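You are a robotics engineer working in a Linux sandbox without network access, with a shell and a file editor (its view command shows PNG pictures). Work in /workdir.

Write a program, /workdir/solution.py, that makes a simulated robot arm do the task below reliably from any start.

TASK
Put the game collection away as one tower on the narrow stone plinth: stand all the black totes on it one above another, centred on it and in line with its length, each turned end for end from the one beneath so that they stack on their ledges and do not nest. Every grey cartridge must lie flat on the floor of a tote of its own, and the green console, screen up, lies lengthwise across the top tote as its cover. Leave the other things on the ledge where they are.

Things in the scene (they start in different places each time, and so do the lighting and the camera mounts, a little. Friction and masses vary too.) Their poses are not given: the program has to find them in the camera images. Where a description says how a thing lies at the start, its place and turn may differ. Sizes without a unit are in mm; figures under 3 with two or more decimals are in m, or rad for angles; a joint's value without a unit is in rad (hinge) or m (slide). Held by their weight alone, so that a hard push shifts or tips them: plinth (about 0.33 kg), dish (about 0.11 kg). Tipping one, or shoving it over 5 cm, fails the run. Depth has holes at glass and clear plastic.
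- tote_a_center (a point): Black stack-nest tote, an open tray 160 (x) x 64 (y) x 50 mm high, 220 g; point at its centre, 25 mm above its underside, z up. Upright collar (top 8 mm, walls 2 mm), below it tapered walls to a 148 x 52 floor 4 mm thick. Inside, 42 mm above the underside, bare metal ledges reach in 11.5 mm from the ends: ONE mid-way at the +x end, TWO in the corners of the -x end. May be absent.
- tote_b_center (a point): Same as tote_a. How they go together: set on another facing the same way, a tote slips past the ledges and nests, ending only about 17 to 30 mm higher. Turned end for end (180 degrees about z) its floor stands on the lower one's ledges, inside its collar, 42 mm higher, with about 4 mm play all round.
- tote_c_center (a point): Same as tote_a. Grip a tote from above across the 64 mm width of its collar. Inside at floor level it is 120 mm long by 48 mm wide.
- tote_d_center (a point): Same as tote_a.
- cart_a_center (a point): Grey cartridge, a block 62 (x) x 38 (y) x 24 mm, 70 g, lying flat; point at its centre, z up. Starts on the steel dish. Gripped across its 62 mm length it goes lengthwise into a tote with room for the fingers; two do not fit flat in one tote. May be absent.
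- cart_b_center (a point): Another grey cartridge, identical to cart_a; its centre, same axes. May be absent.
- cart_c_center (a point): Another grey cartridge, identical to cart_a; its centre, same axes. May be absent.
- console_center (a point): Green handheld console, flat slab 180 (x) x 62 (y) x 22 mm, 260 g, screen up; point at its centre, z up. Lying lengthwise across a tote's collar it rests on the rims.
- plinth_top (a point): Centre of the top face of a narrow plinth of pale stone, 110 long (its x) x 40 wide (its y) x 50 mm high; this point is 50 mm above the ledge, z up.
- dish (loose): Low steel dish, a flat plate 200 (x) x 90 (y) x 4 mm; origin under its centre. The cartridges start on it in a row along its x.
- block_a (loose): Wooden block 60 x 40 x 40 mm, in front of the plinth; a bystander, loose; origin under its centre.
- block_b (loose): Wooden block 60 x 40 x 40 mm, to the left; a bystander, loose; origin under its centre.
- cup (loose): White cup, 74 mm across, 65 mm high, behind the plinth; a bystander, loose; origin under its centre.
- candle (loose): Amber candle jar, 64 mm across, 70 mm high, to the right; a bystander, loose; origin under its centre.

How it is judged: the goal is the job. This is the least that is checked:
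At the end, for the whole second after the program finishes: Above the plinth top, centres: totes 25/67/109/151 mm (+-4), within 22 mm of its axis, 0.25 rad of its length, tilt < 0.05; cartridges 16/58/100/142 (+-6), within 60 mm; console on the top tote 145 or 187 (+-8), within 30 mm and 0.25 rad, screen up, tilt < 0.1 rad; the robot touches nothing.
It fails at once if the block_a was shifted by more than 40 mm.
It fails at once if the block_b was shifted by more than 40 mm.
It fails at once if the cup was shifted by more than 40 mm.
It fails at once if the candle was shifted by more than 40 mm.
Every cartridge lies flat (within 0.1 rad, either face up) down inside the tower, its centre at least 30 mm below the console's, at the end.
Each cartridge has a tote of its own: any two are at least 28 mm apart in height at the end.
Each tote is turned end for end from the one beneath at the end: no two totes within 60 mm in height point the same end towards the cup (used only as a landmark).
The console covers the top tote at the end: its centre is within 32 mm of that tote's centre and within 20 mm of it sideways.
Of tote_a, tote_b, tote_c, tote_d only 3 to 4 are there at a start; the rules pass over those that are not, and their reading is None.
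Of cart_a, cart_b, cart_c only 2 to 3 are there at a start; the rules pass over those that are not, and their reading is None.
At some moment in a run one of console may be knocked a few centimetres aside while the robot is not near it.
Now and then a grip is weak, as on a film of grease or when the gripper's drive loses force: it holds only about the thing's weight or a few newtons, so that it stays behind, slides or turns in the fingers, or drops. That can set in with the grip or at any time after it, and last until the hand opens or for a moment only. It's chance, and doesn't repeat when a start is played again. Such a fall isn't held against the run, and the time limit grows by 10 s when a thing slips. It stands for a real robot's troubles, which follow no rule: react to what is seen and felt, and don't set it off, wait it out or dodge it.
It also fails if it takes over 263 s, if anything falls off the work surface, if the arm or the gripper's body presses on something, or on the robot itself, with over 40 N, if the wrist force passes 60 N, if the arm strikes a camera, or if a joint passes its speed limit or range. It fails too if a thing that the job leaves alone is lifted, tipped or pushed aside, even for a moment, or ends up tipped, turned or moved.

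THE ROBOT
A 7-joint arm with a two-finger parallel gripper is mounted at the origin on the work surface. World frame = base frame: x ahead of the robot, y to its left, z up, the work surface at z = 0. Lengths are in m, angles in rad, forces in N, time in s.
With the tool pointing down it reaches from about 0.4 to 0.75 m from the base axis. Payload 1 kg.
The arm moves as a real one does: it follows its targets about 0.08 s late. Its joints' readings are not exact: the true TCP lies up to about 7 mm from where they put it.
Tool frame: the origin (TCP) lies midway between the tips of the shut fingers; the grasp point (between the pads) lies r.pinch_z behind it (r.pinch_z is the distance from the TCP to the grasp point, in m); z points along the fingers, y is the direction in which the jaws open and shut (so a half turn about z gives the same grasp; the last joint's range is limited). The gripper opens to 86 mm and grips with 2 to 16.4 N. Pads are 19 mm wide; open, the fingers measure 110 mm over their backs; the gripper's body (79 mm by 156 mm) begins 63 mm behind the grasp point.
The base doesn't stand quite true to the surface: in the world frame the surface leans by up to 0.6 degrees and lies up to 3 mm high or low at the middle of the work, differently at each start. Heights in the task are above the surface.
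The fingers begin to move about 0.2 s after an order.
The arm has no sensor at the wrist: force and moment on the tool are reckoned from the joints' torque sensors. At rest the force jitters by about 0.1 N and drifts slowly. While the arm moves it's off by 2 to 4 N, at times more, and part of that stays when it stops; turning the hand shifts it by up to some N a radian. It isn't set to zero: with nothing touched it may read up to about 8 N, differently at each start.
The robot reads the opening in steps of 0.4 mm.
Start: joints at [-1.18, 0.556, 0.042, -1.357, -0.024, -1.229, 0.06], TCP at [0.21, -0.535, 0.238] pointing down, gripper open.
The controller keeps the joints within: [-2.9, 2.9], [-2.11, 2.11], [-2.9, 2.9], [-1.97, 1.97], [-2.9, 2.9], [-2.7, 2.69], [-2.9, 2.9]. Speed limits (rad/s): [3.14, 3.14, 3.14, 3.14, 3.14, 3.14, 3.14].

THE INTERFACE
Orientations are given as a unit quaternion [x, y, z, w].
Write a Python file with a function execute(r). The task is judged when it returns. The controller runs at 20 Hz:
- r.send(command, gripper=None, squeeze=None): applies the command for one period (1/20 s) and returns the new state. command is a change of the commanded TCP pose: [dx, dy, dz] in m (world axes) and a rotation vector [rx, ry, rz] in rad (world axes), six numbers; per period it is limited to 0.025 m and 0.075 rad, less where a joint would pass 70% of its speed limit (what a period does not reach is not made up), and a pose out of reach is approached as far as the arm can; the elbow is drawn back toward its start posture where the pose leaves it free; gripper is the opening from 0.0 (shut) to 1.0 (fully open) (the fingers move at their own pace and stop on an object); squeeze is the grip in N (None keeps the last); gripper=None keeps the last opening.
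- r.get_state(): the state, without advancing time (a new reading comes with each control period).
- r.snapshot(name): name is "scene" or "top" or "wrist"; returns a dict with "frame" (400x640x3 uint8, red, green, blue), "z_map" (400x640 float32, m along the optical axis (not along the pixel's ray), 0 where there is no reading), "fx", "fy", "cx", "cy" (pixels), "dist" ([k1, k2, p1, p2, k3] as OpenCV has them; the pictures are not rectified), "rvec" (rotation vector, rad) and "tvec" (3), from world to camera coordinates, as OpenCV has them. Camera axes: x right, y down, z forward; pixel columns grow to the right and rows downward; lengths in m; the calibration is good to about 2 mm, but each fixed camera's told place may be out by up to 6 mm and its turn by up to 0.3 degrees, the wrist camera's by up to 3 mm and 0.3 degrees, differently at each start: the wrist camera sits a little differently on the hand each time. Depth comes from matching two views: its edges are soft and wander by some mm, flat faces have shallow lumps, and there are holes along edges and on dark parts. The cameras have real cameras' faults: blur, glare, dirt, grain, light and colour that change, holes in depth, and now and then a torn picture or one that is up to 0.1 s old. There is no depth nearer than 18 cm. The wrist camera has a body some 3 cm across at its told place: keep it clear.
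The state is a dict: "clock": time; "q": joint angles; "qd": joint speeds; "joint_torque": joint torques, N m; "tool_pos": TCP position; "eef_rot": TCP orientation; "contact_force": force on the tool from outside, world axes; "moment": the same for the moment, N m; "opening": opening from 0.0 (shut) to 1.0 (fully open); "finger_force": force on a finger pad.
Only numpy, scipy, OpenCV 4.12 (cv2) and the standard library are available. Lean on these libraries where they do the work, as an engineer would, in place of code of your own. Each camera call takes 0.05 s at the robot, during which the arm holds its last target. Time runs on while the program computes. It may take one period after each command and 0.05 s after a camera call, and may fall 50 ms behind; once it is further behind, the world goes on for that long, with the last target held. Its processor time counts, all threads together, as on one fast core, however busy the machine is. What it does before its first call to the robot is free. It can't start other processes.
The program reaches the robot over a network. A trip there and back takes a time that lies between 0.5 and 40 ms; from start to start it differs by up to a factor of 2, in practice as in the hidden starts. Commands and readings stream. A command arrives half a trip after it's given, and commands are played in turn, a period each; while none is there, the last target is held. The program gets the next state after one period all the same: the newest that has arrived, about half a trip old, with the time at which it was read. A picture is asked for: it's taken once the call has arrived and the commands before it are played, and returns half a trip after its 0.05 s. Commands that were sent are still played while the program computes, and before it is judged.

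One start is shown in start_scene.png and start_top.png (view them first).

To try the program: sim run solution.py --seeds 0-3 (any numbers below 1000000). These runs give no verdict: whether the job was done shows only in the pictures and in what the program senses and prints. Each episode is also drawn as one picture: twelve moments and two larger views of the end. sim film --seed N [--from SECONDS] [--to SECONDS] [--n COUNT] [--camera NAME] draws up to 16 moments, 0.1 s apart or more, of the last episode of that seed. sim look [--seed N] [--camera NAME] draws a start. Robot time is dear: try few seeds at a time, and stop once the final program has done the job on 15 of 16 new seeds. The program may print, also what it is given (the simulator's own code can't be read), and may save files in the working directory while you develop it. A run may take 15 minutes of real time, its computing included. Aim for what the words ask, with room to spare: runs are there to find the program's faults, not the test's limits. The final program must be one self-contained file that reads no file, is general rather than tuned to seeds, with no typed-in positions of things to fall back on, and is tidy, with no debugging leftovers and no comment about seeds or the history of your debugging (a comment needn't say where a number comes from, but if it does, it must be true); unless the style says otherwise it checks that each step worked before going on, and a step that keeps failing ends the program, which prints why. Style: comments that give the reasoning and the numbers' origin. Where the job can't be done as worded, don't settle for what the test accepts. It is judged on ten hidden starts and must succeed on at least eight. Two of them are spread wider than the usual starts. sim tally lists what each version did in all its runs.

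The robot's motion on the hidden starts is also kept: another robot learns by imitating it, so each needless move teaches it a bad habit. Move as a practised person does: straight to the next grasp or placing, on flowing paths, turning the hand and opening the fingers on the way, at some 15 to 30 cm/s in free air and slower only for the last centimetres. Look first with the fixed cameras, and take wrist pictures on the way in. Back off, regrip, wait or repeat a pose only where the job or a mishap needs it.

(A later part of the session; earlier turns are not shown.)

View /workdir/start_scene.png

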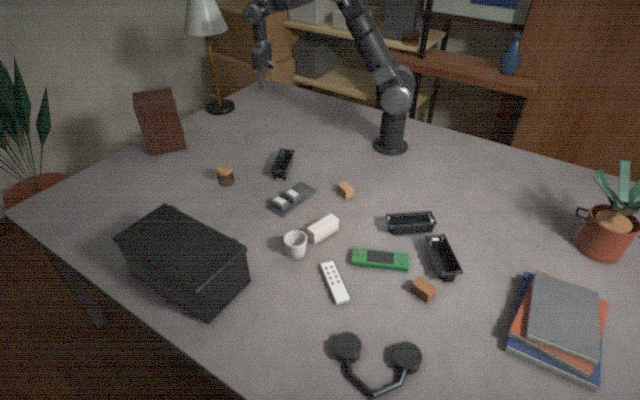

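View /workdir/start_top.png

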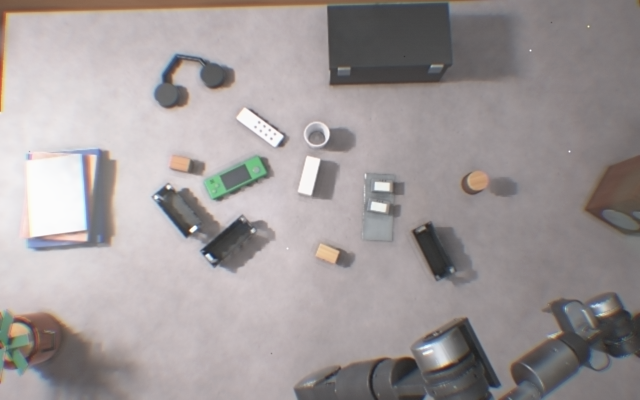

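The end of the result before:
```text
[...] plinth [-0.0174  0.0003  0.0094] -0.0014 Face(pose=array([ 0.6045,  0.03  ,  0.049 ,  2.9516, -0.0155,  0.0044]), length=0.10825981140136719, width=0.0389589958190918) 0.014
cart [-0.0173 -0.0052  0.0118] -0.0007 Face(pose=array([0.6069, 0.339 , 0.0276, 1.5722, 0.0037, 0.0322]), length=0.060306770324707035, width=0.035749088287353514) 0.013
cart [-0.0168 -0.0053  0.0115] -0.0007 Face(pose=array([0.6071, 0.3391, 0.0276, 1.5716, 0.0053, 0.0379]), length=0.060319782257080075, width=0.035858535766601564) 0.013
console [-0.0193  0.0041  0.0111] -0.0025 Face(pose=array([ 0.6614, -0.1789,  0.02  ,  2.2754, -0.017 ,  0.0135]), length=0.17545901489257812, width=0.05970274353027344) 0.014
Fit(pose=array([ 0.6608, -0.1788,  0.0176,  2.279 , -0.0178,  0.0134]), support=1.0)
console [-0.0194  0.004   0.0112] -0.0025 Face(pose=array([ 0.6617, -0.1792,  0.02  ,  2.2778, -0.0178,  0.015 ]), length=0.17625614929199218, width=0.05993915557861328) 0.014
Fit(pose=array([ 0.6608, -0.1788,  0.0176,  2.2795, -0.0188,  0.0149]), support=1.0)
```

```bash
cd /workdir; cat > dev/t2.py <<'E'
exec(open('src/a_base.py').read()+open('src/b_view.py').read())
import pickle,time
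np.set_printoptions(precision=4,suppress=True,linewidth=160)
o=pickle.load(open('data/w13.pkl','rb')); ims=[]
for n,shots,s in o['pics']:
  if n not in('tote11','heldP','tote90'): continue
  hand=np.r_[s['tool_pos'],(Rotation.from_quat(s['eef_rot'])*Rotation.from_euler('x',np.pi)).as_euler('ZYX')]
  v=View(shots[:1]); pl=v.table(); g=level(pl,hand)
  p=pose(hand[0],hand[1],g+.05,hand[3]+(np.pi/2 if n=='tote90' else 0))
  if n[:4]=='held': p[2]=hand[2]+.018
  v.hidden[372:]=1
  O=Outline(v,'tote'); q=O.search(p,x=np.arange(-.02,.0201,.0015),y=np.arange(-.012,.0121,.0015),yaw=np.arange(-.12,.121,.03))
  f=O.refine(q,[.01,.01,.01,.1,.02,.002]); print(n,f,compose(inverse(hand),f.pose))
  pts,_,_=O.points(f.pose,20); uv=v.project(apply(matrix(f.pose),pts)); S=4
  im=cv2.resize(v.rgb[...,::-1].astype(np.uint8),None,fx=S,fy=S,interpolation=cv2.INTER_CUBIC)
  for u in uv: cv2.circle(im,tuple(np.round((u+.5)*S-.5).astype(int)),1,(0,0,255),-1)
  ims.append({'tote11':im[360:1500,920:1520],'heldP':im[400:1540,700:1600],'tote90':im[580:1080,300:1800]}[n])
cv2.imwrite('data/v.png',np.vstack([np.hstack(ims[:2]),ims[2]]))
E
python3 dev/t2.py
```

View /workdir/data/v.png

```text
tote11 Fit(pose=array([ 0.4347, -0.4596,  0.0445, -1.3198,  0.0262,  0.0001]), support=0.8) [-0.0147 -0.0069 -0.0737 -0.0108  0.0256 -0.0006]
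heldP Fit(pose=array([ 0.6061,  0.025 ,  0.1845, -0.1709,  0.0033, -0.    ]), support=1.0) [-0.0144 -0.0014  0.0158  0.0037  0.0033  0.0003]
tote90 Fit(pose=array([ 0.4411, -0.4608,  0.0455,  1.8444, -0.0348,  0.0014]), support=0.55) [ 0.0007  0.0104 -0.0941  1.5823 -0.034  -0.0001]
```

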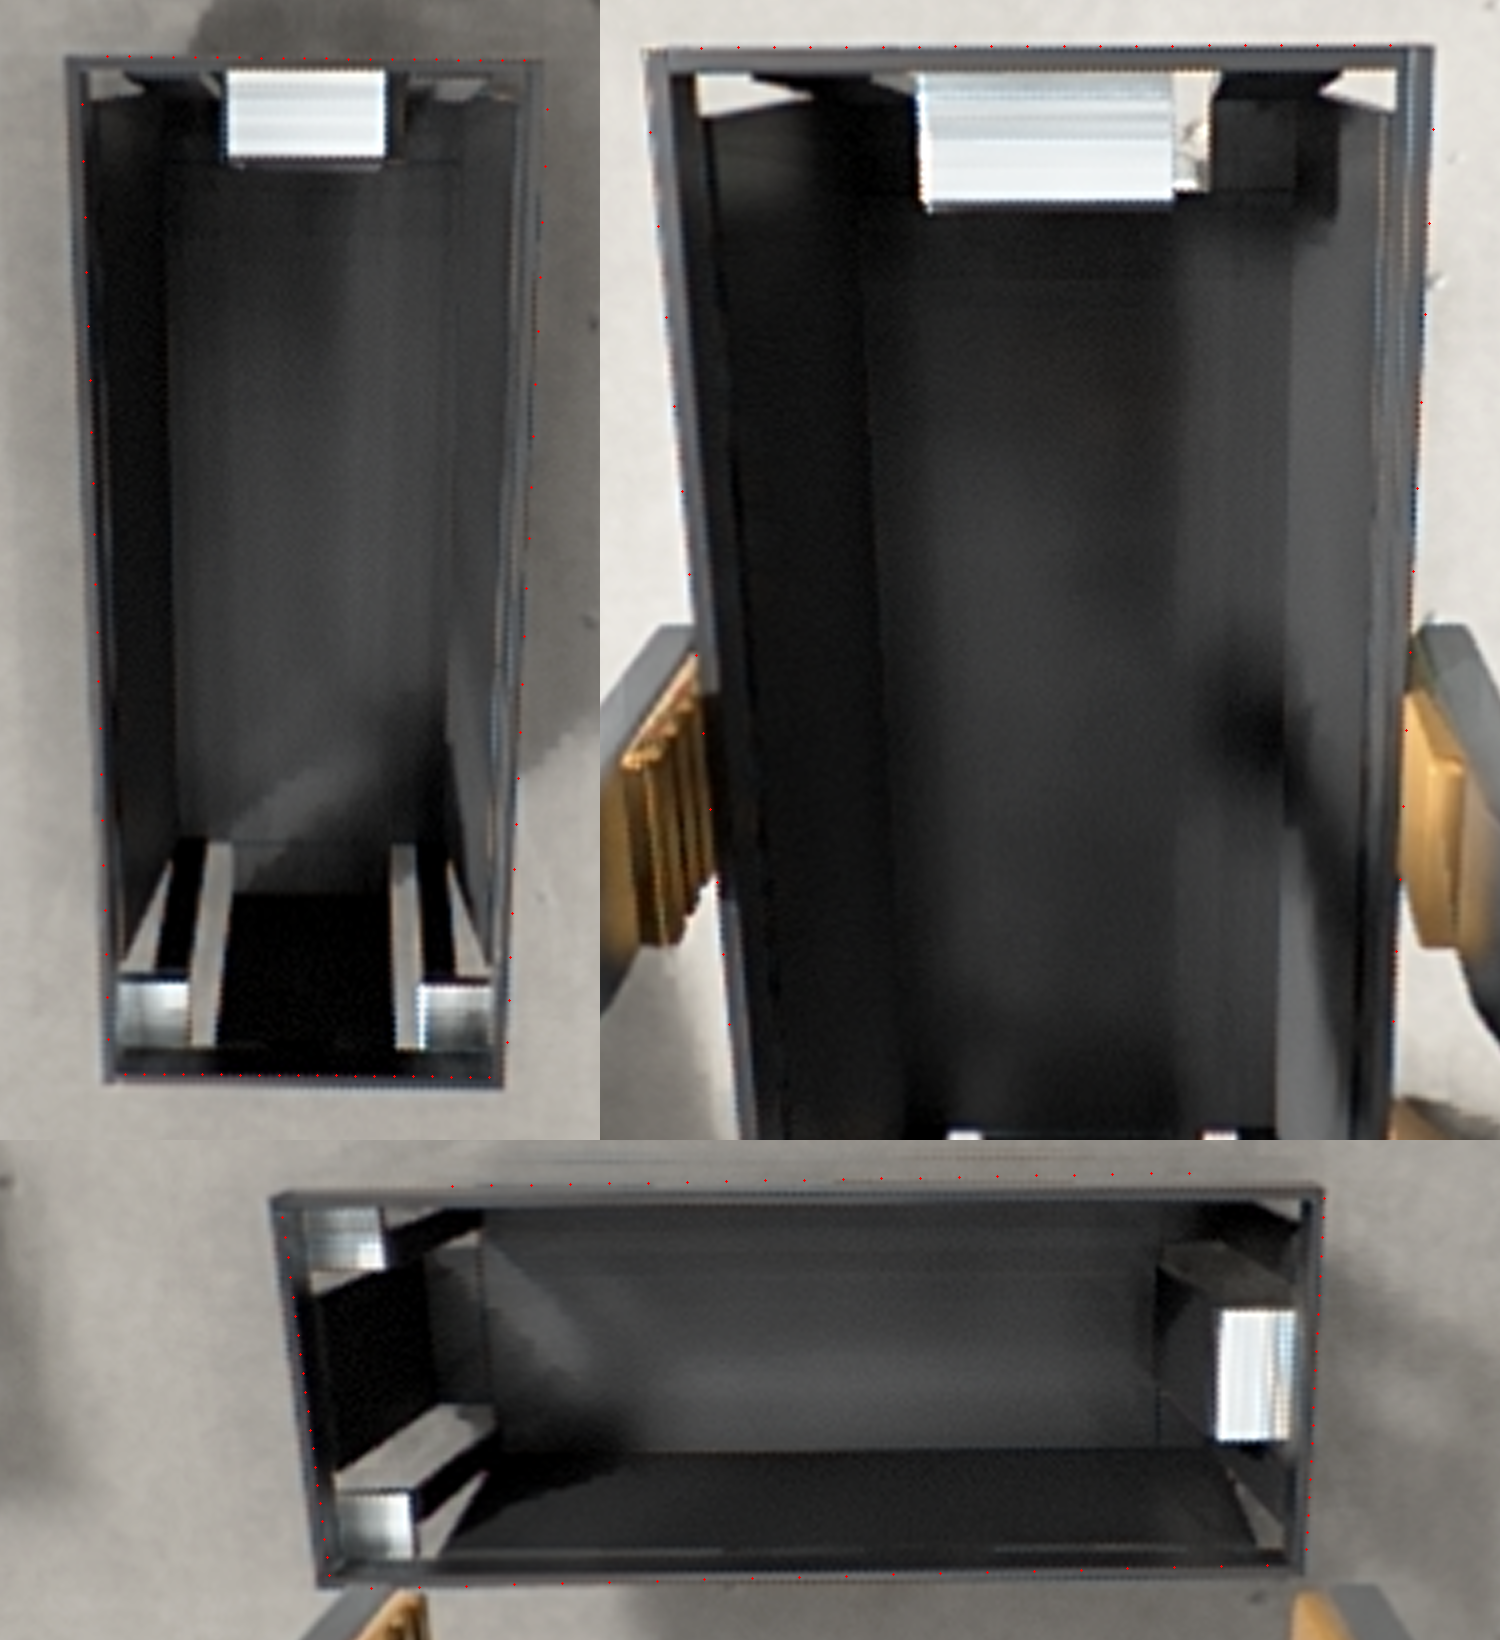

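```bash
cd /workdir; python3 - <<'E'
s=open('src/b_view.py').read()
a=s.index('class Outline:'); b=s.index('def ledge_cue')
s=s[:a]+'''def pose_grid(**spans):
    """All combinations of the given offsets, as an array of poses."""
    axes = (spans.get(name, [0.0]) for name in ("x", "y", "z", "yaw", "pitch", "roll"))
    return np.stack(np.meshgrid(*axes), -1).reshape(-1, 6)


def span(reach, step):
    return np.arange(-round(reach / step), round(reach / step) + 1) * step


class Outline:
    """Fits a tote's rim or the console's top to the edges in a picture.

    Colour edges are sharp where depth edges wander, and they are there at less
    than the 18 cm that depth needs.
    """

    def __init__(self, view, kind):
        self.view, self.half = view, np.array(SIZE[kind][:2]) / 2
        # An image that rises on leaving the thing.
        if kind == "tote":
            self.image = view.grey / (np.median(view.grey[::8, ::8]) + 1)
        else:
            self.image = -view.greenness()

    def gradient(self, blur):
        """Gradient, scaled so that a step of height 1 gives about 1."""
        image = cv2.GaussianBlur(self.image, (0, 0), blur)
        scale = 2.5 * np.hypot(blur, 0.8) / 8
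        grad = cv2.merge([cv2.Sobel(image, -1, 1, 0, scale=scale),
                          cv2.Sobel(image, -1, 0, 1, scale=scale)])
        return cv2.bitwise_and(grad, grad, mask=1 - self.view.hidden)

    def points(self, p, per_side):
        """Visible outline points, their outward normals in the picture, their sides."""
        m = matrix(p)
        points, outward = [], []
        for axis, sign in ((0, 1), (0, -1), (1, 1), (1, -1)):
            side = np.zeros((per_side, 3))
            side[:, axis] = sign * self.half[axis]
            side[:, 1 - axis] = np.linspace(-0.92, 0.92, per_side) * self.half[1 - axis]
            first, last, centre = self.view.project(apply(m, np.array([side[0], side[-1], (0, 0, 0)])))
            normal = (last - first)[::-1] * (1, -1)
            normal *= np.sign(normal @ (first - centre)) / np.linalg.norm(normal)
            points.append(side)
            outward.append(np.tile(normal, (per_side, 1)))
        points, outward = np.vstack(points), np.vstack(outward)
        uv = self.view.project(apply(m, points))
        seen = (np.abs(uv - (320, 200)) < (315, 195)).all(1)
        seen &= sample(self.view.hidden, uv[None])[0] == 0
        return points[seen], outward[seen], np.repeat(np.arange(4), per_side)[seen]

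    def search(self, p, blur, offsets):
        """The best of a grid of offsets (in the thing's own frame) from pose p."""
        points, outward, _ = self.points(p, 8)
        if not len(points):
            return p
        uv = self.view.project(apply(matrix(p) @ matrix(offsets), points))
        rise = np.einsum("gnk,nk->gn", sample(self.gradient(blur), uv), outward)
        # Clipped, so that a few bright glints cannot outvote a whole faint edge.
        return compose(p, offsets[np.clip(rise, -0.1, 0.4).sum(1).argmax()])

    def refine(self, p, sigma):
        """Pull the outline onto the edges; sigma says how far each pose value may stray.

        The support is the share of points that lie on an edge, on the third best side:
        three sides fix the pose.
        """
        start, sigma, gradient = p.copy(), np.array(sigma), self.gradient(0.8)
        for reach in (7, 3):
            points, outward, sides = self.points(p, 20)
            if len(points) < 20:
                return Fit(p, 0.0)
            steps = span(reach + 8, 0.25)
            uv = self.view.project(apply(matrix(p), points))
            rise = np.einsum("nsk,nk->ns", sample(
                gradient, uv[:, None] + steps[:, None] * outward[:, None]), outward)
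            # The lit top of the 2 mm wall has an inner edge too. A peak with another
            # just outside it (1.5 to 7.5 pixels) is that inner edge, and counts less.
            is_peak = (rise >= np.roll(rise, 1, 1)) & (rise > np.roll(rise, -1, 1)) & (rise > 0.05)
            peaks = np.where(is_peak, np.minimum(rise, 0.25), 0).astype(np.float32)
            beyond = np.roll(cv2.dilate(peaks, np.ones((1, 25))), -18, 1)
            merit = (peaks - 0.8 * beyond) * (1 - 0.3 * (steps / reach) ** 2)
            merit[~is_peak | (np.abs(steps) > reach)] = -1
            found = merit.max(1) > -1
            edge = uv + steps[merit.argmax(1), None] * outward

            def misses(q):
                return ((self.view.project(apply(matrix(q), points)) - edge) * outward).sum(1)

            def residuals(d):
                miss = misses(start + d * sigma)[found] * 3 / reach
                # Cauchy loss on the pixels only: stray edges fade out, the prior does not.
                return np.r_[np.sign(miss) * np.sqrt(np.log1p((miss / 0.7) ** 2)), d]

            p = start + sigma * least_squares(residuals, (p - start) / sigma, method="lm",
                                              ftol=1e-3, max_nfev=60).x
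        on_edge = found & (np.abs(misses(p)) < 1.2)
        shares = [on_edge[sides == k].sum() / max((sides == k).sum(), 8) for k in range(4)]
        return Fit(p, float(sorted(shares)[1]))


'''+s[b:]
open('src/b_view.py','w').write(s)
t=open('dev/t1.py').read()
t=t.replace("q=O.search(p,x=np.arange(-.012,.0121,.0015),y=np.arange(-.012,.0121,.0015),yaw=np.arange(-.12,.121,.03))","q=O.search(p,3,pose_grid(x=span(.024,.003),y=span(.024,.003),yaw=span(.15,.05))); q=O.search(q,1.2,pose_grid(x=span(.003,.001),y=span(.003,.001),yaw=span(.04,.013)))")
open('dev/t1.py','w').write(t)
E
python3 dev/t1.py | head -11
cat > src/c_survey.py <<'E'
# ---------------------------------------------------------------- the fixed cameras

# Maps of the table are grids over what the arm can reach or sweep.
CELL = 0.004
GRID = np.stack(np.meshgrid(np.arange(0.10, 0.90, CELL), np.arange(-0.74, 0.74, CELL),
                            indexing="ij"), -1)
GRID_RADIUS = np.linalg.norm(GRID, axis=2)
CHART_HEIGHT = 0.035    # the picture is flattened onto a plane about as high as the things
ANGLES = np.arange(24) * np.pi / 24


def cells(xy):
    """Grid indices of points."""
    index = np.rint((xy[..., :2] - GRID[0, 0]) / CELL).astype(int)
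    return tuple(np.clip(index[..., k], 0, GRID.shape[k] - 1) for k in (0, 1))


@lru_cache(maxsize=None)
def template(kind, angle):
    """How a thing looks in the top camera's soft depth, and which cells count."""
    offsets = span(np.hypot(*SIZE[kind][:2]) / 2 + 0.016, CELL)
    xy = np.stack(np.meshgrid(offsets, offsets, indexing="ij"), -1)
    out = outside_by(pose(yaw=angle), kind, xy)
    counts = out < 0.012
    if kind == "tote":
        # The thin walls blur into a ridge about half their height. The middle is left
        # out, as a cartridge may lie there.
        heights = 0.024 * np.exp(-((out + 0.004) / 0.007) ** 2) + 0.005 * (out < -0.004)
        counts &= outside_by(pose(yaw=angle), "cartridge", xy) > 0.002
    else:
        on_dish = 0.003 if kind == "cartridge" else 0
        heights = (SIZE[kind][2] + on_dish) / (1 + np.exp(out / 0.002))
    return heights.astype(np.float32), counts.astype(np.float32)


class Survey:
    """The table as the top camera sees it."""

    def __init__(self, top):
        self.top = top
        points, ok = top.cloud()
        some = points[::4, ::4][ok[::4, ::4]].astype(float)
        some = some[(np.abs(some - (0.52, 0, 0)) < (0.33, 0.6, 0.05)).all(1)]
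        self.plane = fit_plane(some, (0, 0, np.median(some[:, 2])), (0.015, 0.01, 0.006))
        if self.plane is None:
            raise GiveUp("the top camera does not show the table")
        heights = np.where(ok, points[..., 2] - level(self.plane, points), 0).astype(np.float32)
        around = cv2.GaussianBlur(heights, (0, 0), 1.5) / np.maximum(
            cv2.GaussianBlur(ok.astype(np.float32), (0, 0), 1.5), 1e-3)
        heights = np.where(ok, heights, around)

        # The arm is whatever hangs together with something higher than a full tower.
        labels = cv2.connectedComponents((heights > 0.10).astype(np.uint8))[1]
        arm = np.isin(labels, np.unique(labels[heights > 0.30]))
        arm = cv2.dilate(arm.astype(np.uint8), np.ones((11, 11)))

        uv = top.project(np.dstack([GRID, level(self.plane, GRID) + CHART_HEIGHT]))
        self.hidden = sample(arm, uv) > 0
        self.heights = np.where(self.hidden, 0, sample(heights, uv)).astype(np.float32)
        self.green = sample(top.greenness(), uv)

    def find(self, kind, worst, among=True):
        """Poses whose misfit (0 perfect, 1 bare table) is under `worst`, best first."""
        seen = np.clip(self.heights, -0.01, 0.08)
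        misfits = []
        for angle in ANGLES:
            heights, counts = template(kind, angle)
            misfits.append(1 + (cv2.filter2D(seen * seen, -1, counts)
                                - 2 * cv2.filter2D(seen, -1, counts * heights))
                           / (counts * heights ** 2).sum())
        misfit, angle = np.min(misfits, 0), ANGLES[np.argmin(misfits, 0)]
        misfit[~(among & (GRID_RADIUS > 0.25) & (GRID_RADIUS < 0.82))] = np.inf
        found = []
        while misfit.min() < worst:
            best = np.unravel_index(misfit.argmin(), misfit.shape)
            # Undo the parallax between the chart's height and the thing's.
            eye, height = self.top.camera[:3, 3], SIZE[kind][2]
            xy = eye[:2] + (GRID[best] - eye[:2]) * (eye[2] - height) / (eye[2] - CHART_HEIGHT)
            found.append((pose(*xy, level(self.plane, xy) + height, angle[best]), misfit[best]))
            misfit[outside_by(found[-1][0], kind, GRID) < 0.8 * SIZE[kind][1] / 2] = np.inf
        return found

    def console(self):
        """The slab that has green about its middle; the middle itself is the screen."""
        green = cv2.blur((self.green > 0.08).astype(np.float32), (35, 35)) > 0.08
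        found = self.find("console", 0.3, green)
        return found[0][0] if found else None

    def totes(self, among):
        """Upright totes, each with a first opinion on which end is +x."""
        totes = []
        outline = Outline(self.top, "tote")
        for p, _ in self.find("tote", 0.42, among)[:4]:
            # The ledges are only 4 pixels deep, so align on the colour picture first.
            p = outline.search(p, 0.8, pose_grid(x=span(0.009, 0.0015), y=span(0.006, 0.0015),
                                                 yaw=span(0.12, 0.03)))
            if ledge_cue(self.top, p) < 0:
                p[3] -= np.pi
            totes.append(p)
        return totes


def label_cue(view, p):
    """Contrast of a cartridge's white label against its grey border, and the best pose.

    The weakest of the four sides counts, which rules out any plain bright thing.
    """
    parts = [patch(-0.015, 0.015, -0.006, 0.006, step=0.006),
             patch(0.027, 0.027, -0.01, 0.01, step=0.005), patch(-0.027, -0.027, -0.01, 0.01, step=0.005),
             patch(-0.02, 0.02, 0.017, 0.017, step=0.008), patch(-0.02, 0.02, -0.017, -0.017, step=0.008)]
    offsets = pose_grid(x=span(0.012, 0.002), y=span(0.012, 0.002), yaw=span(0.4, 0.1))
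    poses = matrix(p) @ matrix(offsets)
    label, *border = (np.log(sample(view.grey, view.project(apply(poses, part))).mean(1) + 5)
                      for part in parts)
    cue = label - np.max(border, 0)
    return float(cue.max()), compose(p, offsets[(cue + label - np.mean(border, 0)).argmax()])


E
cat > dev/t3.py <<'E'
exec(''.join(open(f'src/{n}.py').read() for n in('a_base','b_view','c_survey')))
import pickle,time
np.set_printoptions(precision=3,suppress=True,linewidth=160)
rows=[]
for i in [0,1,5,6,8,9,11,13,14,16,17,18,20,22,23,24]:
    o=pickle.load(open(f'data/p{i}.pkl','rb')); t=time.process_time(); top=View(o['top']); sc=View(o['scene']); S=Survey(top)
    con=S.console(); pl=S.find('plinth',.2)
    free=(outside_by(con,'console',GRID)>.01)&(outside_by(pl[0][0],'plinth',GRID)>.01)
    T=S.totes(free); raw=S.find('tote',.6,free)
    for p in T: free&=outside_by(p,'tote',GRID)>.01
    C=S.find('cartridge',.35,free)
    print(i,len(pl),[round(float(m),2) for p,m in raw[:6]],[round(ledge_cue(top,p),2) for p in T],round(time.process_time()-t,2))
    print('    ',' | '.join(f'{p[0]:.2f},{p[1]:.2f} m{m:.2f} t{label_cue(top,p)[0]:.2f} s{label_cue(sc,p)[0]:.2f}' for p,m in C))
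    r=[]
    for p in T:
        X,Y=np.meshgrid(np.arange(-.1,.1,.001),np.arange(-.045,.045,.001)); P=apply(matrix(p),np.c_[X.ravel(),Y.ravel(),0*X.ravel()]).reshape(90,200,3)
        im=sample(top.rgb,top.project(P)); im=np.clip(im/np.median(top.grey)*150,0,255).astype(np.uint8)[...,::-1].copy(); cv2.rectangle(im,(20,13),(180,77),(0,0,255)); r.append(im)
    rows.append(np.hstack(r+[np.zeros((90,200,3),np.uint8)]*(4-len(r))))
cv2.imwrite('data/v.png',np.hstack([np.vstack(rows[:8]),np.vstack(rows[8:])]))
E
python3 dev/t3.py
```

View /workdir/data/v.png

```text
tote17 [-0.0164  0.0105  0.0103] -0.002 [ 0.435  -0.4598  0.0491 -1.3159 -0.0029 -0.0004] rel [-0.0145 -0.0059 -0.1298 -0.0064 -0.0025 -0.0004] 0.85 1.54 0.059
tote17 [-0.0162  0.0103  0.01  ] -0.002 [ 0.4349 -0.4597  0.0494 -1.315  -0.01   -0.0003] rel [-0.0146 -0.006  -0.1295 -0.0054 -0.0096 -0.0004] 0.9 1.55 0.042
tote11 [-0.0165  0.0105  0.0105] -0.0018 [ 0.4355 -0.4598  0.0493 -1.3159  0.0001 -0.0008] rel [-0.0144 -0.0061 -0.0689 -0.0069 -0.0005 -0.0014] 0.75 1.51 0.04
tote11 [-0.0164  0.0104  0.0104] -0.0018 [ 0.4356 -0.4598  0.0493 -1.316   0.0006 -0.0008] rel [-0.0144 -0.0061 -0.0689 -0.0069 -0.     -0.0014] 0.75 1.51 0.04
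open [-0.0168  0.0145  0.0129] -0.0014 [ 0.4354 -0.4567  0.0492 -1.3178  0.0029 -0.    ] rel [-0.0175 -0.0049  0.0166 -0.0083  0.0035 -0.0002] 0.35 0.77 0.036
shut [-0.0166  0.0108  0.011 ] -0.0015 [ 0.4384 -0.4554  0.0488 -1.3069 -0.0002 -0.0001] rel [-0.0178 -0.0014  0.0162  0.0023  0.      0.0002] 0.5 0.65 0.04
held [-0.0165  0.0101  0.0102] -0.0019 [ 0.438  -0.457   0.1712 -1.3047  0.0098  0.    ] rel [-0.0155 -0.0013  0.0144  0.0052  0.0069  0.0037] 0.9166666666666666 0.73 0.039
held [-0.0165  0.0101  0.0102] -0.0019 [ 0.4384 -0.4579  0.1719 -1.3056  0.0067  0.    ] rel [-0.0145 -0.0011  0.0151  0.0043  0.0039  0.0037] 1.0 0.74 0.037
heldP [-0.0174 -0.0004  0.0093] -0.0016 [ 0.6065  0.0249  0.1846 -0.1716  0.0039 -0.0001] rel [-0.014  -0.0014  0.0159  0.003   0.004   0.0003] 1.0 1.02 0.034
tote90 [-0.0116  0.0109  0.0086] -0.0017 [ 0.4417 -0.459   0.0495  1.8376  0.0048  0.0005] rel [ 0.0017  0.0121 -0.0901  1.5754  0.0056 -0.0011] 0.95 -1.5 0.041
plinth [-0.0177  0.0003  0.0095] -0.0015 Face(pose=array([ 0.6039,  0.0303,  0.049 ,  2.9559, -0.016 ,  0.0055]), length=0.10945946502685547, width=0.03912361907958985) 0.016
0 1 [0.21, 0.27, 0.32, 0.6] [1.01, 0.92, 0.65] 0.98
     0.68,-0.18 m0.08 t0.47 s-0.16 | 0.57,-0.23 m0.13 t0.47 s-0.16 | 0.35,-0.02 m0.15 t0.06 s-0.01 | 0.80,0.18 m0.31 t0.10 s0.09
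1 1 [0.25, 0.25, 0.27] [0.85, 1.01, 0.97] 0.95
     0.63,0.19 m0.07 t0.56 s0.33 | 0.69,0.22 m0.08 t0.53 s0.44 | 0.57,0.18 m0.12 t0.56 s0.39 | 0.36,0.02 m0.26 t0.09 s0.06
5 1 [0.18, 0.24, 0.25, 0.37, 0.58] [0.97, 0.92, 0.57, 0.69] 0.92
     0.62,-0.23 m0.06 t0.48 s0.28 | 0.68,-0.23 m0.09 t0.47 s0.34 | 0.80,0.18 m0.18 t0.10 s0.10 | 0.67,0.39 m0.30 t0.03 s0.03 | 0.39,0.05 m0.31 t0.08 s0.04
6 1 [0.28, 0.3, 0.32, 0.6] [0.92, 1.09, 0.79] 0.89
     0.65,0.23 m0.08 t0.52 s0.41 | 0.52,0.26 m0.15 t0.49 s0.29 | 0.38,-0.02 m0.23 t0.07 s0.05 | 0.80,0.16 m0.29 t0.12 s0.10
8 1 [0.19, 0.23, 0.27, 0.3, 0.45] [1.46, 1.98, 1.9, 1.63] 0.93
     0.50,-0.20 m0.09 t0.57 s0.24 | 0.58,-0.18 m0.12 t0.57 s0.28 | 0.39,-0.04 m0.16 t0.14 s0.03 | 0.80,0.18 m0.24 t0.07 s0.04 | 0.63,0.41 m0.31 t0.08 s0.05
9 1 [0.19, 0.25, 0.27, 0.28, 0.54] [0.8, 0.7, 0.67, 0.82] 0.89
     0.60,-0.22 m0.05 t0.17 s0.33 | 0.65,-0.18 m0.09 t0.15 s0.36 | 0.79,0.15 m0.18 t0.02 s0.09 | 0.42,0.02 m0.19 t0.02 s0.03 | 0.71,-0.15 m0.20 t0.12 s0.36
11 1 [0.2, 0.21, 0.33, 0.59] [0.53, 0.43, 0.0] 0.91
     0.57,-0.13 m0.06 t0.21 s0.47 | 0.44,-0.16 m0.07 t0.18 s0.43 | 0.60,0.48 m0.16 t-0.00 s0.02 | 0.81,0.16 m0.18 t0.01 s0.08 | 0.54,0.01 m0.30 t0.03 s0.06
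13 1 [0.21, 0.21, 0.25, 0.27, 0.59] [0.89, 0.79, 0.65, 0.53] 0.93
     0.62,0.34 m0.07 t0.28 s0.21 | 0.49,0.34 m0.09 t0.36 s0.31 | 0.41,-0.01 m0.17 t0.08 s0.05 | 0.81,0.16 m0.21 t0.12 s0.07 | 0.64,0.45 m0.28 t0.06 s0.04
14 1 [0.23, 0.24, 0.28, 0.31, 0.48, 0.57] [0.55, 0.89, 1.04, 0.59] 0.91
     0.45,0.30 m0.07 t0.52 s0.36 | 0.58,0.31 m0.08 t0.48 s0.50 | 0.53,0.30 m0.17 t0.54 s0.49 | 0.77,0.18 m0.21 t0.06 s0.08 | 0.79,0.23 m0.28 t0.03 s0.04 | 0.41,0.02 m0.35 t0.05 s0.04
16 1 [0.24, 0.24, 0.29, 0.54] [0.47, 0.68, 0.66] 0.89
     0.51,-0.27 m0.06 t0.52 s0.16 | 0.57,-0.28 m0.07 t0.51 s0.29 | 0.63,-0.28 m0.07 t0.50 s0.26 | 0.77,0.22 m0.18 t0.08 s0.10
17 1 [0.18, 0.22, 0.24, 0.51] [0.73, 0.1, 0.99] 0.92
     0.65,0.16 m0.07 t0.49 s0.27 | 0.71,0.16 m0.07 t0.49 s0.33 | 0.36,-0.00 m0.20 t0.08 s0.03
18 1 [0.23, 0.27, 0.3, 0.35, 0.59] [0.73, 0.63, 0.81, 0.8] 0.93
     0.63,-0.28 m0.07 t0.26 s0.38 | 0.36,0.04 m0.09 t0.07 s0.07 | 0.57,-0.29 m0.13 t0.26 s0.35 | 0.80,0.20 m0.26 t0.03 s0.10 | 0.60,0.39 m0.34 t0.01 s0.02
20 1 [0.18, 0.25, 0.26, 0.27, 0.51] [0.81, 0.53, 0.96, 0.68] 0.91
     0.68,0.22 m0.09 t0.53 s0.54 | 0.62,0.20 m0.09 t0.47 s0.50 | 0.38,-0.02 m0.16 t0.07 s0.05 | 0.80,0.20 m0.18 t0.12 s0.12
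22 1 [0.24, 0.27, 0.32, 0.56] [0.85, 0.8, 0.59] 0.89
     0.59,0.21 m0.07 t0.59 s0.19 | 0.53,0.21 m0.09 t0.52 s0.10 | 0.65,0.21 m0.09 t0.58 s0.45 | 0.36,-0.02 m0.14 t0.11 s0.02 | 0.80,0.20 m0.23 t0.04 s0.04 | 0.77,0.16 m0.30 t0.14 s0.12 | 0.67,0.41 m0.33 t0.03 s-0.01
23 1 [0.28, 0.3, 0.34, 0.49] [1.13, 1.29, 0.78] 0.92
     0.46,-0.35 m0.06 t0.35 s0.36 | 0.53,-0.34 m0.09 t0.49 s0.43 | 0.40,0.02 m0.10 t0.08 s-0.04 | 0.59,-0.35 m0.13 t0.52 s0.44 | 0.80,0.19 m0.16 t0.13 s0.12
24 1 [0.25, 0.32, 0.32, 0.57] [1.18, 1.22, 0.1] 0.9
     0.59,0.14 m0.09 t0.58 s0.38 | 0.65,0.13 m0.15 t0.58 s0.41 | 0.35,-0.02 m0.20 t0.14 s0.09 | 0.74,0.23 m0.26 t0.18 s0.14 | 0.77,0.27 m0.30 t0.08 s0.07
```

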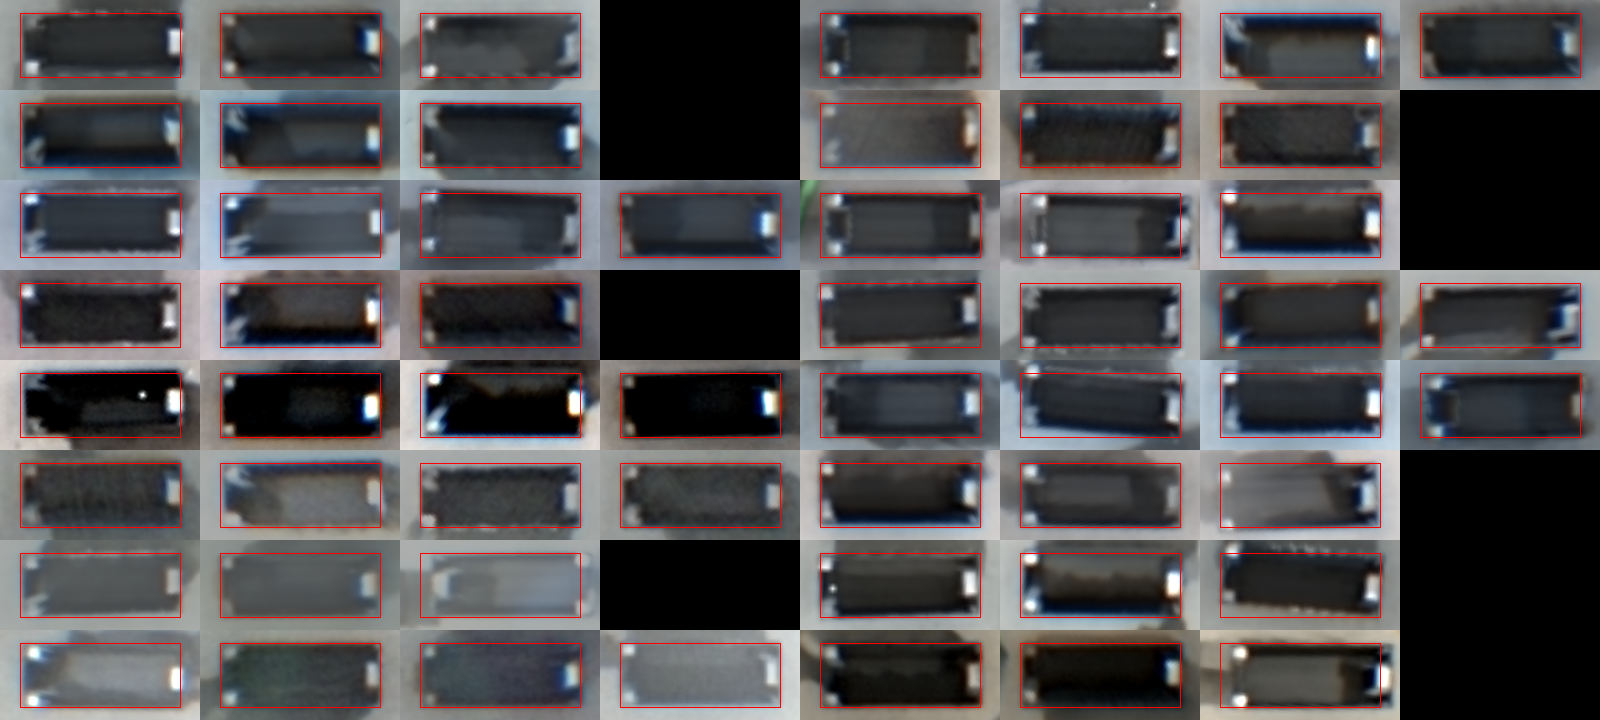

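```bash
cd /workdir; python3 - <<'E'
s=open('src/b_view.py').read()
a=s.index('def ledge_cue'); b=s.index('Face = namedtuple')
s=s[:a]+'''def ledge_pattern(view, image, p, offsets):
    """How well `image` shows a tote's ledges, for each offset from pose p.

    At the +x end the middle stands out against the corners; at the -x end the corners do.
    """
    poses = matrix(p) @ matrix(offsets)

    def mean(end, *sides):
        points = np.vstack([patch(0.070, 0.076, y0, y1, -COLLAR, 0.004) for y0, y1 in sides])
        return sample(image, view.project(apply(poses, points * (end, 1, 1)))).mean(1)

    middle, corners = [(-0.008, 0.008)], [(-0.026, -0.018), (0.018, 0.026)]
    return mean(1, *middle) - mean(1, *corners) + mean(-1, *corners) - mean(-1, *middle)


def end_for_end(p):
    return compose(p, pose(yaw=-np.pi if p[3] > 0 else np.pi))


'''+s[b:]
s=s.replace('''    def table(self):''','''    def shine(self):
        """Brightness against the table's, compressed so that glints do not dominate."""
        return np.sqrt(self.grey / (np.median(self.grey[::8, ::8]) + 1))

    def table(self):''')
open('src/b_view.py','w').write(s)
s=open('src/c_survey.py').read()
a=s.index('    def totes(self'); b=s.index('def label_cue')
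s=s[:a]+'''    def totes(self, among):
        """Upright totes, each with a first opinion on which end is +x."""
        totes, shine = [], self.top.shine()
        offsets = pose_grid(x=span(0.009, 0.0015), y=span(0.006, 0.0015), yaw=span(0.12, 0.03))
        inner = patch(-0.065, 0.065, -0.018, 0.018)
        for p, _ in self.find("tote", 0.48, among):
            if any(outside_by(t, "tote", apply(matrix(p), inner)).min() < 0 for t in totes):
                continue
            # The ledges are bright and they are high. They are only 4 pixels deep, so
            # each way round is given its best alignment.
            ways = []
            for q in (p, end_for_end(p)):
                bright = ledge_pattern(self.top, shine, q, offsets)
                high = ledge_pattern(self.top, self.picture_heights, q, pose()[None])[0]
                ways.append((bright.max() + high / 0.06, compose(q, offsets[bright.argmax()])))
            totes.append(max(ways, key=lambda way: way[0])[1])
            DBG.append((ways[0][0]-ways[1][0],high/.03))
        return totes[:4]

    def cartridges(self, among, scene):
        """The two or three cartridges in their row on the dish, told by their labels."""
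        rated = []
        for p, misfit in self.find("cartridge", 0.3, among):
            cue, aligned = label_cue(self.top, p, 0.012)
            # Glare can wash the label out in one camera, seldom in both.
            cue = max(cue, label_cue(scene, p, 0.021)[0])
            rated.append((cue - misfit, aligned))
        rated.sort(key=lambda entry: -entry[0])
        row = []
        for rating, p in rated:
            if (len(row) < 2 or rating > 0.06) and all(0.04 < apart(p, q) < 0.165 for q in row):
                row.append(p)
        return row[:3]


'''+s[b:]
s=s.replace("def label_cue(view, p):","def label_cue(view, p, reach):").replace("pose_grid(x=span(0.012, 0.002), y=span(0.012, 0.002), yaw=span(0.4, 0.1))","pose_grid(x=span(reach, 0.003), y=span(reach, reach / 7), yaw=span(0.4, 0.1))")
s=s.replace("heights = np.where(ok, heights, around)","heights = self.picture_heights = np.where(ok, heights, around)")
open('src/c_survey.py','w').write(s)
t=open('dev/t3.py').read()
t=t.replace("rows=[]","rows=[];DBG=[]").replace("raw=S.find('tote',.6,free)","").replace("C=S.find('cartridge',.35,free)","C=S.cartridges(free,sc)")
a=t.index("    print(i,len"); b=t.index("    r=[]")
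t=t[:a]+"    print(i,len(T),len(C),np.round(DBG,2).tolist(),round(time.process_time()-t,2)); DBG.clear()\n"+t[b:]
open('dev/t3.py','w').write(t)
E
python3 dev/t3.py; sed -i '/DBG.append/d' src/c_survey.py
cat > src/d_arm.py <<'E'
# ---------------------------------------------------------------- moving

TRAVEL_SPEED = 0.27     # m/s in free air
CLIMB_SPEED = 0.18
TURN_SPEED = 1.35       # rad/s; the controller allows 1.5
SQUEEZE = 16.0          # N, about the most there is: nothing here can be crushed


class Arm:
    """Follows straight pieces of path through a smoothing filter.

    The filter rounds the corners and ramps the speed, so a path may be extended
    or replaced at any moment without a stop.
    """

    SMOOTH = np.hanning(11)[1:-1] / np.hanning(11).sum()

    def __init__(self, r):
        self.r, self.state = r, r.get_state()
        # At the start the arm sags below its target, so the target is not what it reads.
        self.sent = pose(*START_TCP, self.measured()[3])
        self.trim = np.zeros(6)
        self.path = deque()
        self.recent = deque([self.sent] * len(self.SMOOTH), len(self.SMOOTH))
        self.targets = deque([self.sent] * 3, 3)
        self.places = deque([self.state["tool_pos"]] * 3, 3)
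        self.forces = deque([self.state["contact_force"]] * 12, 12)
        self.gripper = 1.0
        self.held_width = None
        self.touching = False

    def measured(self):
        turn = Rotation.from_quat(self.state["eef_rot"]) * Rotation.from_euler("x", np.pi)
        return np.r_[self.state["tool_pos"], turn.as_euler("ZYX")]

    @property
    def opening(self):
        return self.state["opening"] * MAX_OPENING

    @property
    def goal(self):
        """Where the path ends."""
        return (self.path[-1] if self.path else self.recent[-1]).copy()

    def sideways_speed(self):
        return apart(self.places[-1], self.places[0]) / (2 * DT)

    def push(self):
        """Force on the tool against that of about half a second ago, which cancels drift."""
        return self.forces[-1] - np.median(list(self.forces)[:7], 0)

    def step(self):
        self.recent.append(self.path.popleft() if self.path else self.recent[-1])
        self.targets.append(self.SMOOTH @ np.array(self.recent))
        order = self.targets[-1] + self.trim
        turn = (turn_of(order) * turn_of(self.sent).inv()).as_rotvec()
        self.state = self.r.send(np.r_[order[:3] - self.sent[:3], turn],
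                                 gripper=self.gripper, squeeze=SQUEEZE)
        self.sent = order
        self.places.append(self.state["tool_pos"])
        self.forces.append(self.state["contact_force"])
        self.correct()
        if np.linalg.norm(self.push()) > 22:    # well short of the 40 N that fails
            self.halt()
            raise Mishap("the hand ran into something")
        if self.held_width and self.opening < self.held_width - 0.006:
            self.held_width = None
            raise Dropped("it slipped out of the fingers")

    def correct(self):
        """Trim away lasting tracking errors: joint friction, or steps the controller cut short."""
        moving = np.abs(self.targets[-1] - self.targets[0]) / (2 * DT)
        if self.touching or np.hypot(*moving[:2]) > 0.03 or moving[3] > 0.2:
            return
        error = (self.targets[0] + self.targets[1]) / 2 - self.measured()   # LAG is 1.5 periods
        error[3] = wrap(error[3])
        # Height and angles are left to the arm's own servo unless they are well off.
        slack = np.array([0, 0, 0.004 + 0.05 * moving[2], 0.01, 0.015, 0.015])
        self.trim += 0.12 * (error - np.clip(error, -slack, slack))
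        self.trim = np.clip(self.trim, -0.05, 0.05) if False else self.trim

    def line(self, goal, speed):
        """Extend the path straight to goal."""
        start = self.goal
        seconds = max(np.linalg.norm((goal - start)[:3]) / speed,
                      np.linalg.norm((goal - start)[3:]) / TURN_SPEED)
        self.path.extend(np.linspace(start, goal, int(np.ceil(seconds / DT)) + 1)[1:])

    def rise_to(self, z, speed=CLIMB_SPEED):
        goal = self.goal
        goal[2] = z
        self.line(goal, speed)

    def run(self, until=None, settle=0):
        """Play the path and `settle` periods more; True if `until` ended it sooner."""
        for _ in range(len(self.path) + settle):
            if until and until():
                return True
            self.step()
        return False

    def halt(self):
        """Stop at once at the height reached, so that a contact does not build up force."""
        here = self.targets[-1].copy()
        here[2] = self.state["tool_pos"][2]
        self.path.clear()
        self.recent.extend([here] * len(self.SMOOTH))
        self.targets.extend([here] * 3)

    def open_to(self, width):
        self.gripper, self.held_width = min(width / MAX_OPENING, 1.0), None

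    def close_on(self, width):
        """Shut the fingers; True if they stopped on something of that width."""
        self.gripper, self.touching = 0.0, True
        for _ in range(24):
            before = self.opening
            self.step()
            stopped = abs(self.opening - before) < 0.001 and self.opening < width + 0.003
            if stopped or self.state["finger_force"] > SQUEEZE / 2:
                break
        self.step()
        self.touching = False
        if abs(self.opening - width) < 0.004:
            self.held_width = width
        return self.held_width is not None

    def let_go(self, width):
        """Open the fingers and wait until they have come clear."""
        clear = (self.opening + min(width, MAX_OPENING)) / 2
        self.open_to(width)
        self.run(lambda: self.opening > clear, settle=20)
        self.touching = False


E
sed -i '/if False else self.trim/d' src/d_arm.py
python3 - <<'E'
s=open('/workdir/src/a_base.py').read()
s=s.replace('''class GiveUp''','''class Dropped(Mishap):
    """The thing in the hand is no longer there."""


class GiveUp''').replace("LAG = 0.08\n","")
open('/workdir/src/a_base.py','w').write(s)
E
sed -i 's/# LAG is 1.5 periods/# it lags by 1.5 periods/' src/d_arm.py
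```

View /workdir/data/v.png

```text
0 3 2 [[1.6799999475479126, -0.7599999904632568], [-1.559999942779541, 0.7900000214576721], [1.4199999570846558, -0.9200000166893005]] 0.86
1 3 3 [[-0.8500000238418579, 0.30000001192092896], [-1.0700000524520874, 0.41999998688697815], [1.5700000524520874, -0.8700000047683716]] 0.77
5 4 2 [[-1.5099999904632568, 0.5099999904632568], [-1.2300000190734863, 0.4300000071525574], [1.1699999570846558, -0.6800000071525574], [-1.309999942779541, 0.8500000238418579]] 0.79
6 3 2 [[1.0700000524520874, -0.4399999976158142], [-0.5400000214576721, 0.009999999776482582], [-1.2300000190734863, 0.6600000262260437]] 0.76
8 4 2 [[-1.5299999713897705, 0.4099999964237213], [-2.5199999809265137, 0.8100000023841858], [-2.119999885559082, 0.4000000059604645], [-1.5499999523162842, 0.6000000238418579], [-0.3400000035762787, 0.11999999731779099]] 0.79
9 4 3 [[-1.350000023841858, 0.6899999976158142], [-0.9700000286102295, 0.3199999928474426], [1.0, -0.5600000023841858], [-1.3200000524520874, 0.7400000095367432]] 0.8
11 3 2 [[-0.9599999785423279, 0.49000000953674316], [-0.8199999928474426, 0.5199999809265137], [0.8299999833106995, -0.6299999952316284]] 0.82
13 4 2 [[-1.0099999904632568, 0.1599999964237213], [0.9599999785423279, -0.36000001430511475], [-1.2000000476837158, 0.6600000262260437], [0.7799999713897705, -0.3700000047683716]] 0.79
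14 4 3 [[1.0, -0.44999998807907104], [-1.2000000476837158, 0.5400000214576721], [-1.309999942779541, 0.4399999976158142], [-0.8700000047683716, 0.44999998807907104], [-0.11999999731779099, 0.07999999821186066]] 0.77
16 3 3 [[-0.8999999761581421, 0.5699999928474426], [-1.0800000429153442, 0.6399999856948853], [-1.2899999618530273, 0.7699999809265137]] 0.78
17 3 2 [[1.3700000047683716, -0.800000011920929], [0.8600000143051147, -0.4399999976158142], [1.7300000190734863, -0.7200000286102295]] 0.78
18 4 2 [[-1.440000057220459, 0.6499999761581421], [1.3600000143051147, -0.8899999856948853], [0.7699999809265137, -0.09000000357627869], [0.9599999785423279, -0.4099999964237213]] 0.81
20 4 2 [[-1.1699999570846558, 0.6499999761581421], [1.6399999856948853, -0.7799999713897705], [-1.4600000381469727, 0.6399999856948853], [0.9800000190734863, -0.3199999928474426]] 0.83
22 3 3 [[1.25, -0.7200000286102295], [1.149999976158142, -0.47999998927116394], [1.0099999904632568, -0.7099999785423279]] 0.82
23 3 3 [[1.2200000286102295, -0.5400000214576721], [-1.5700000524520874, 0.3499999940395355], [1.409999966621399, -0.6100000143051147]] 0.79
24 3 2 [[0.9700000286102295, -0.1599999964237213], [-1.2599999904632568, 0.46000000834465027], [1.7300000190734863, -0.7400000095367432]] 0.81
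```

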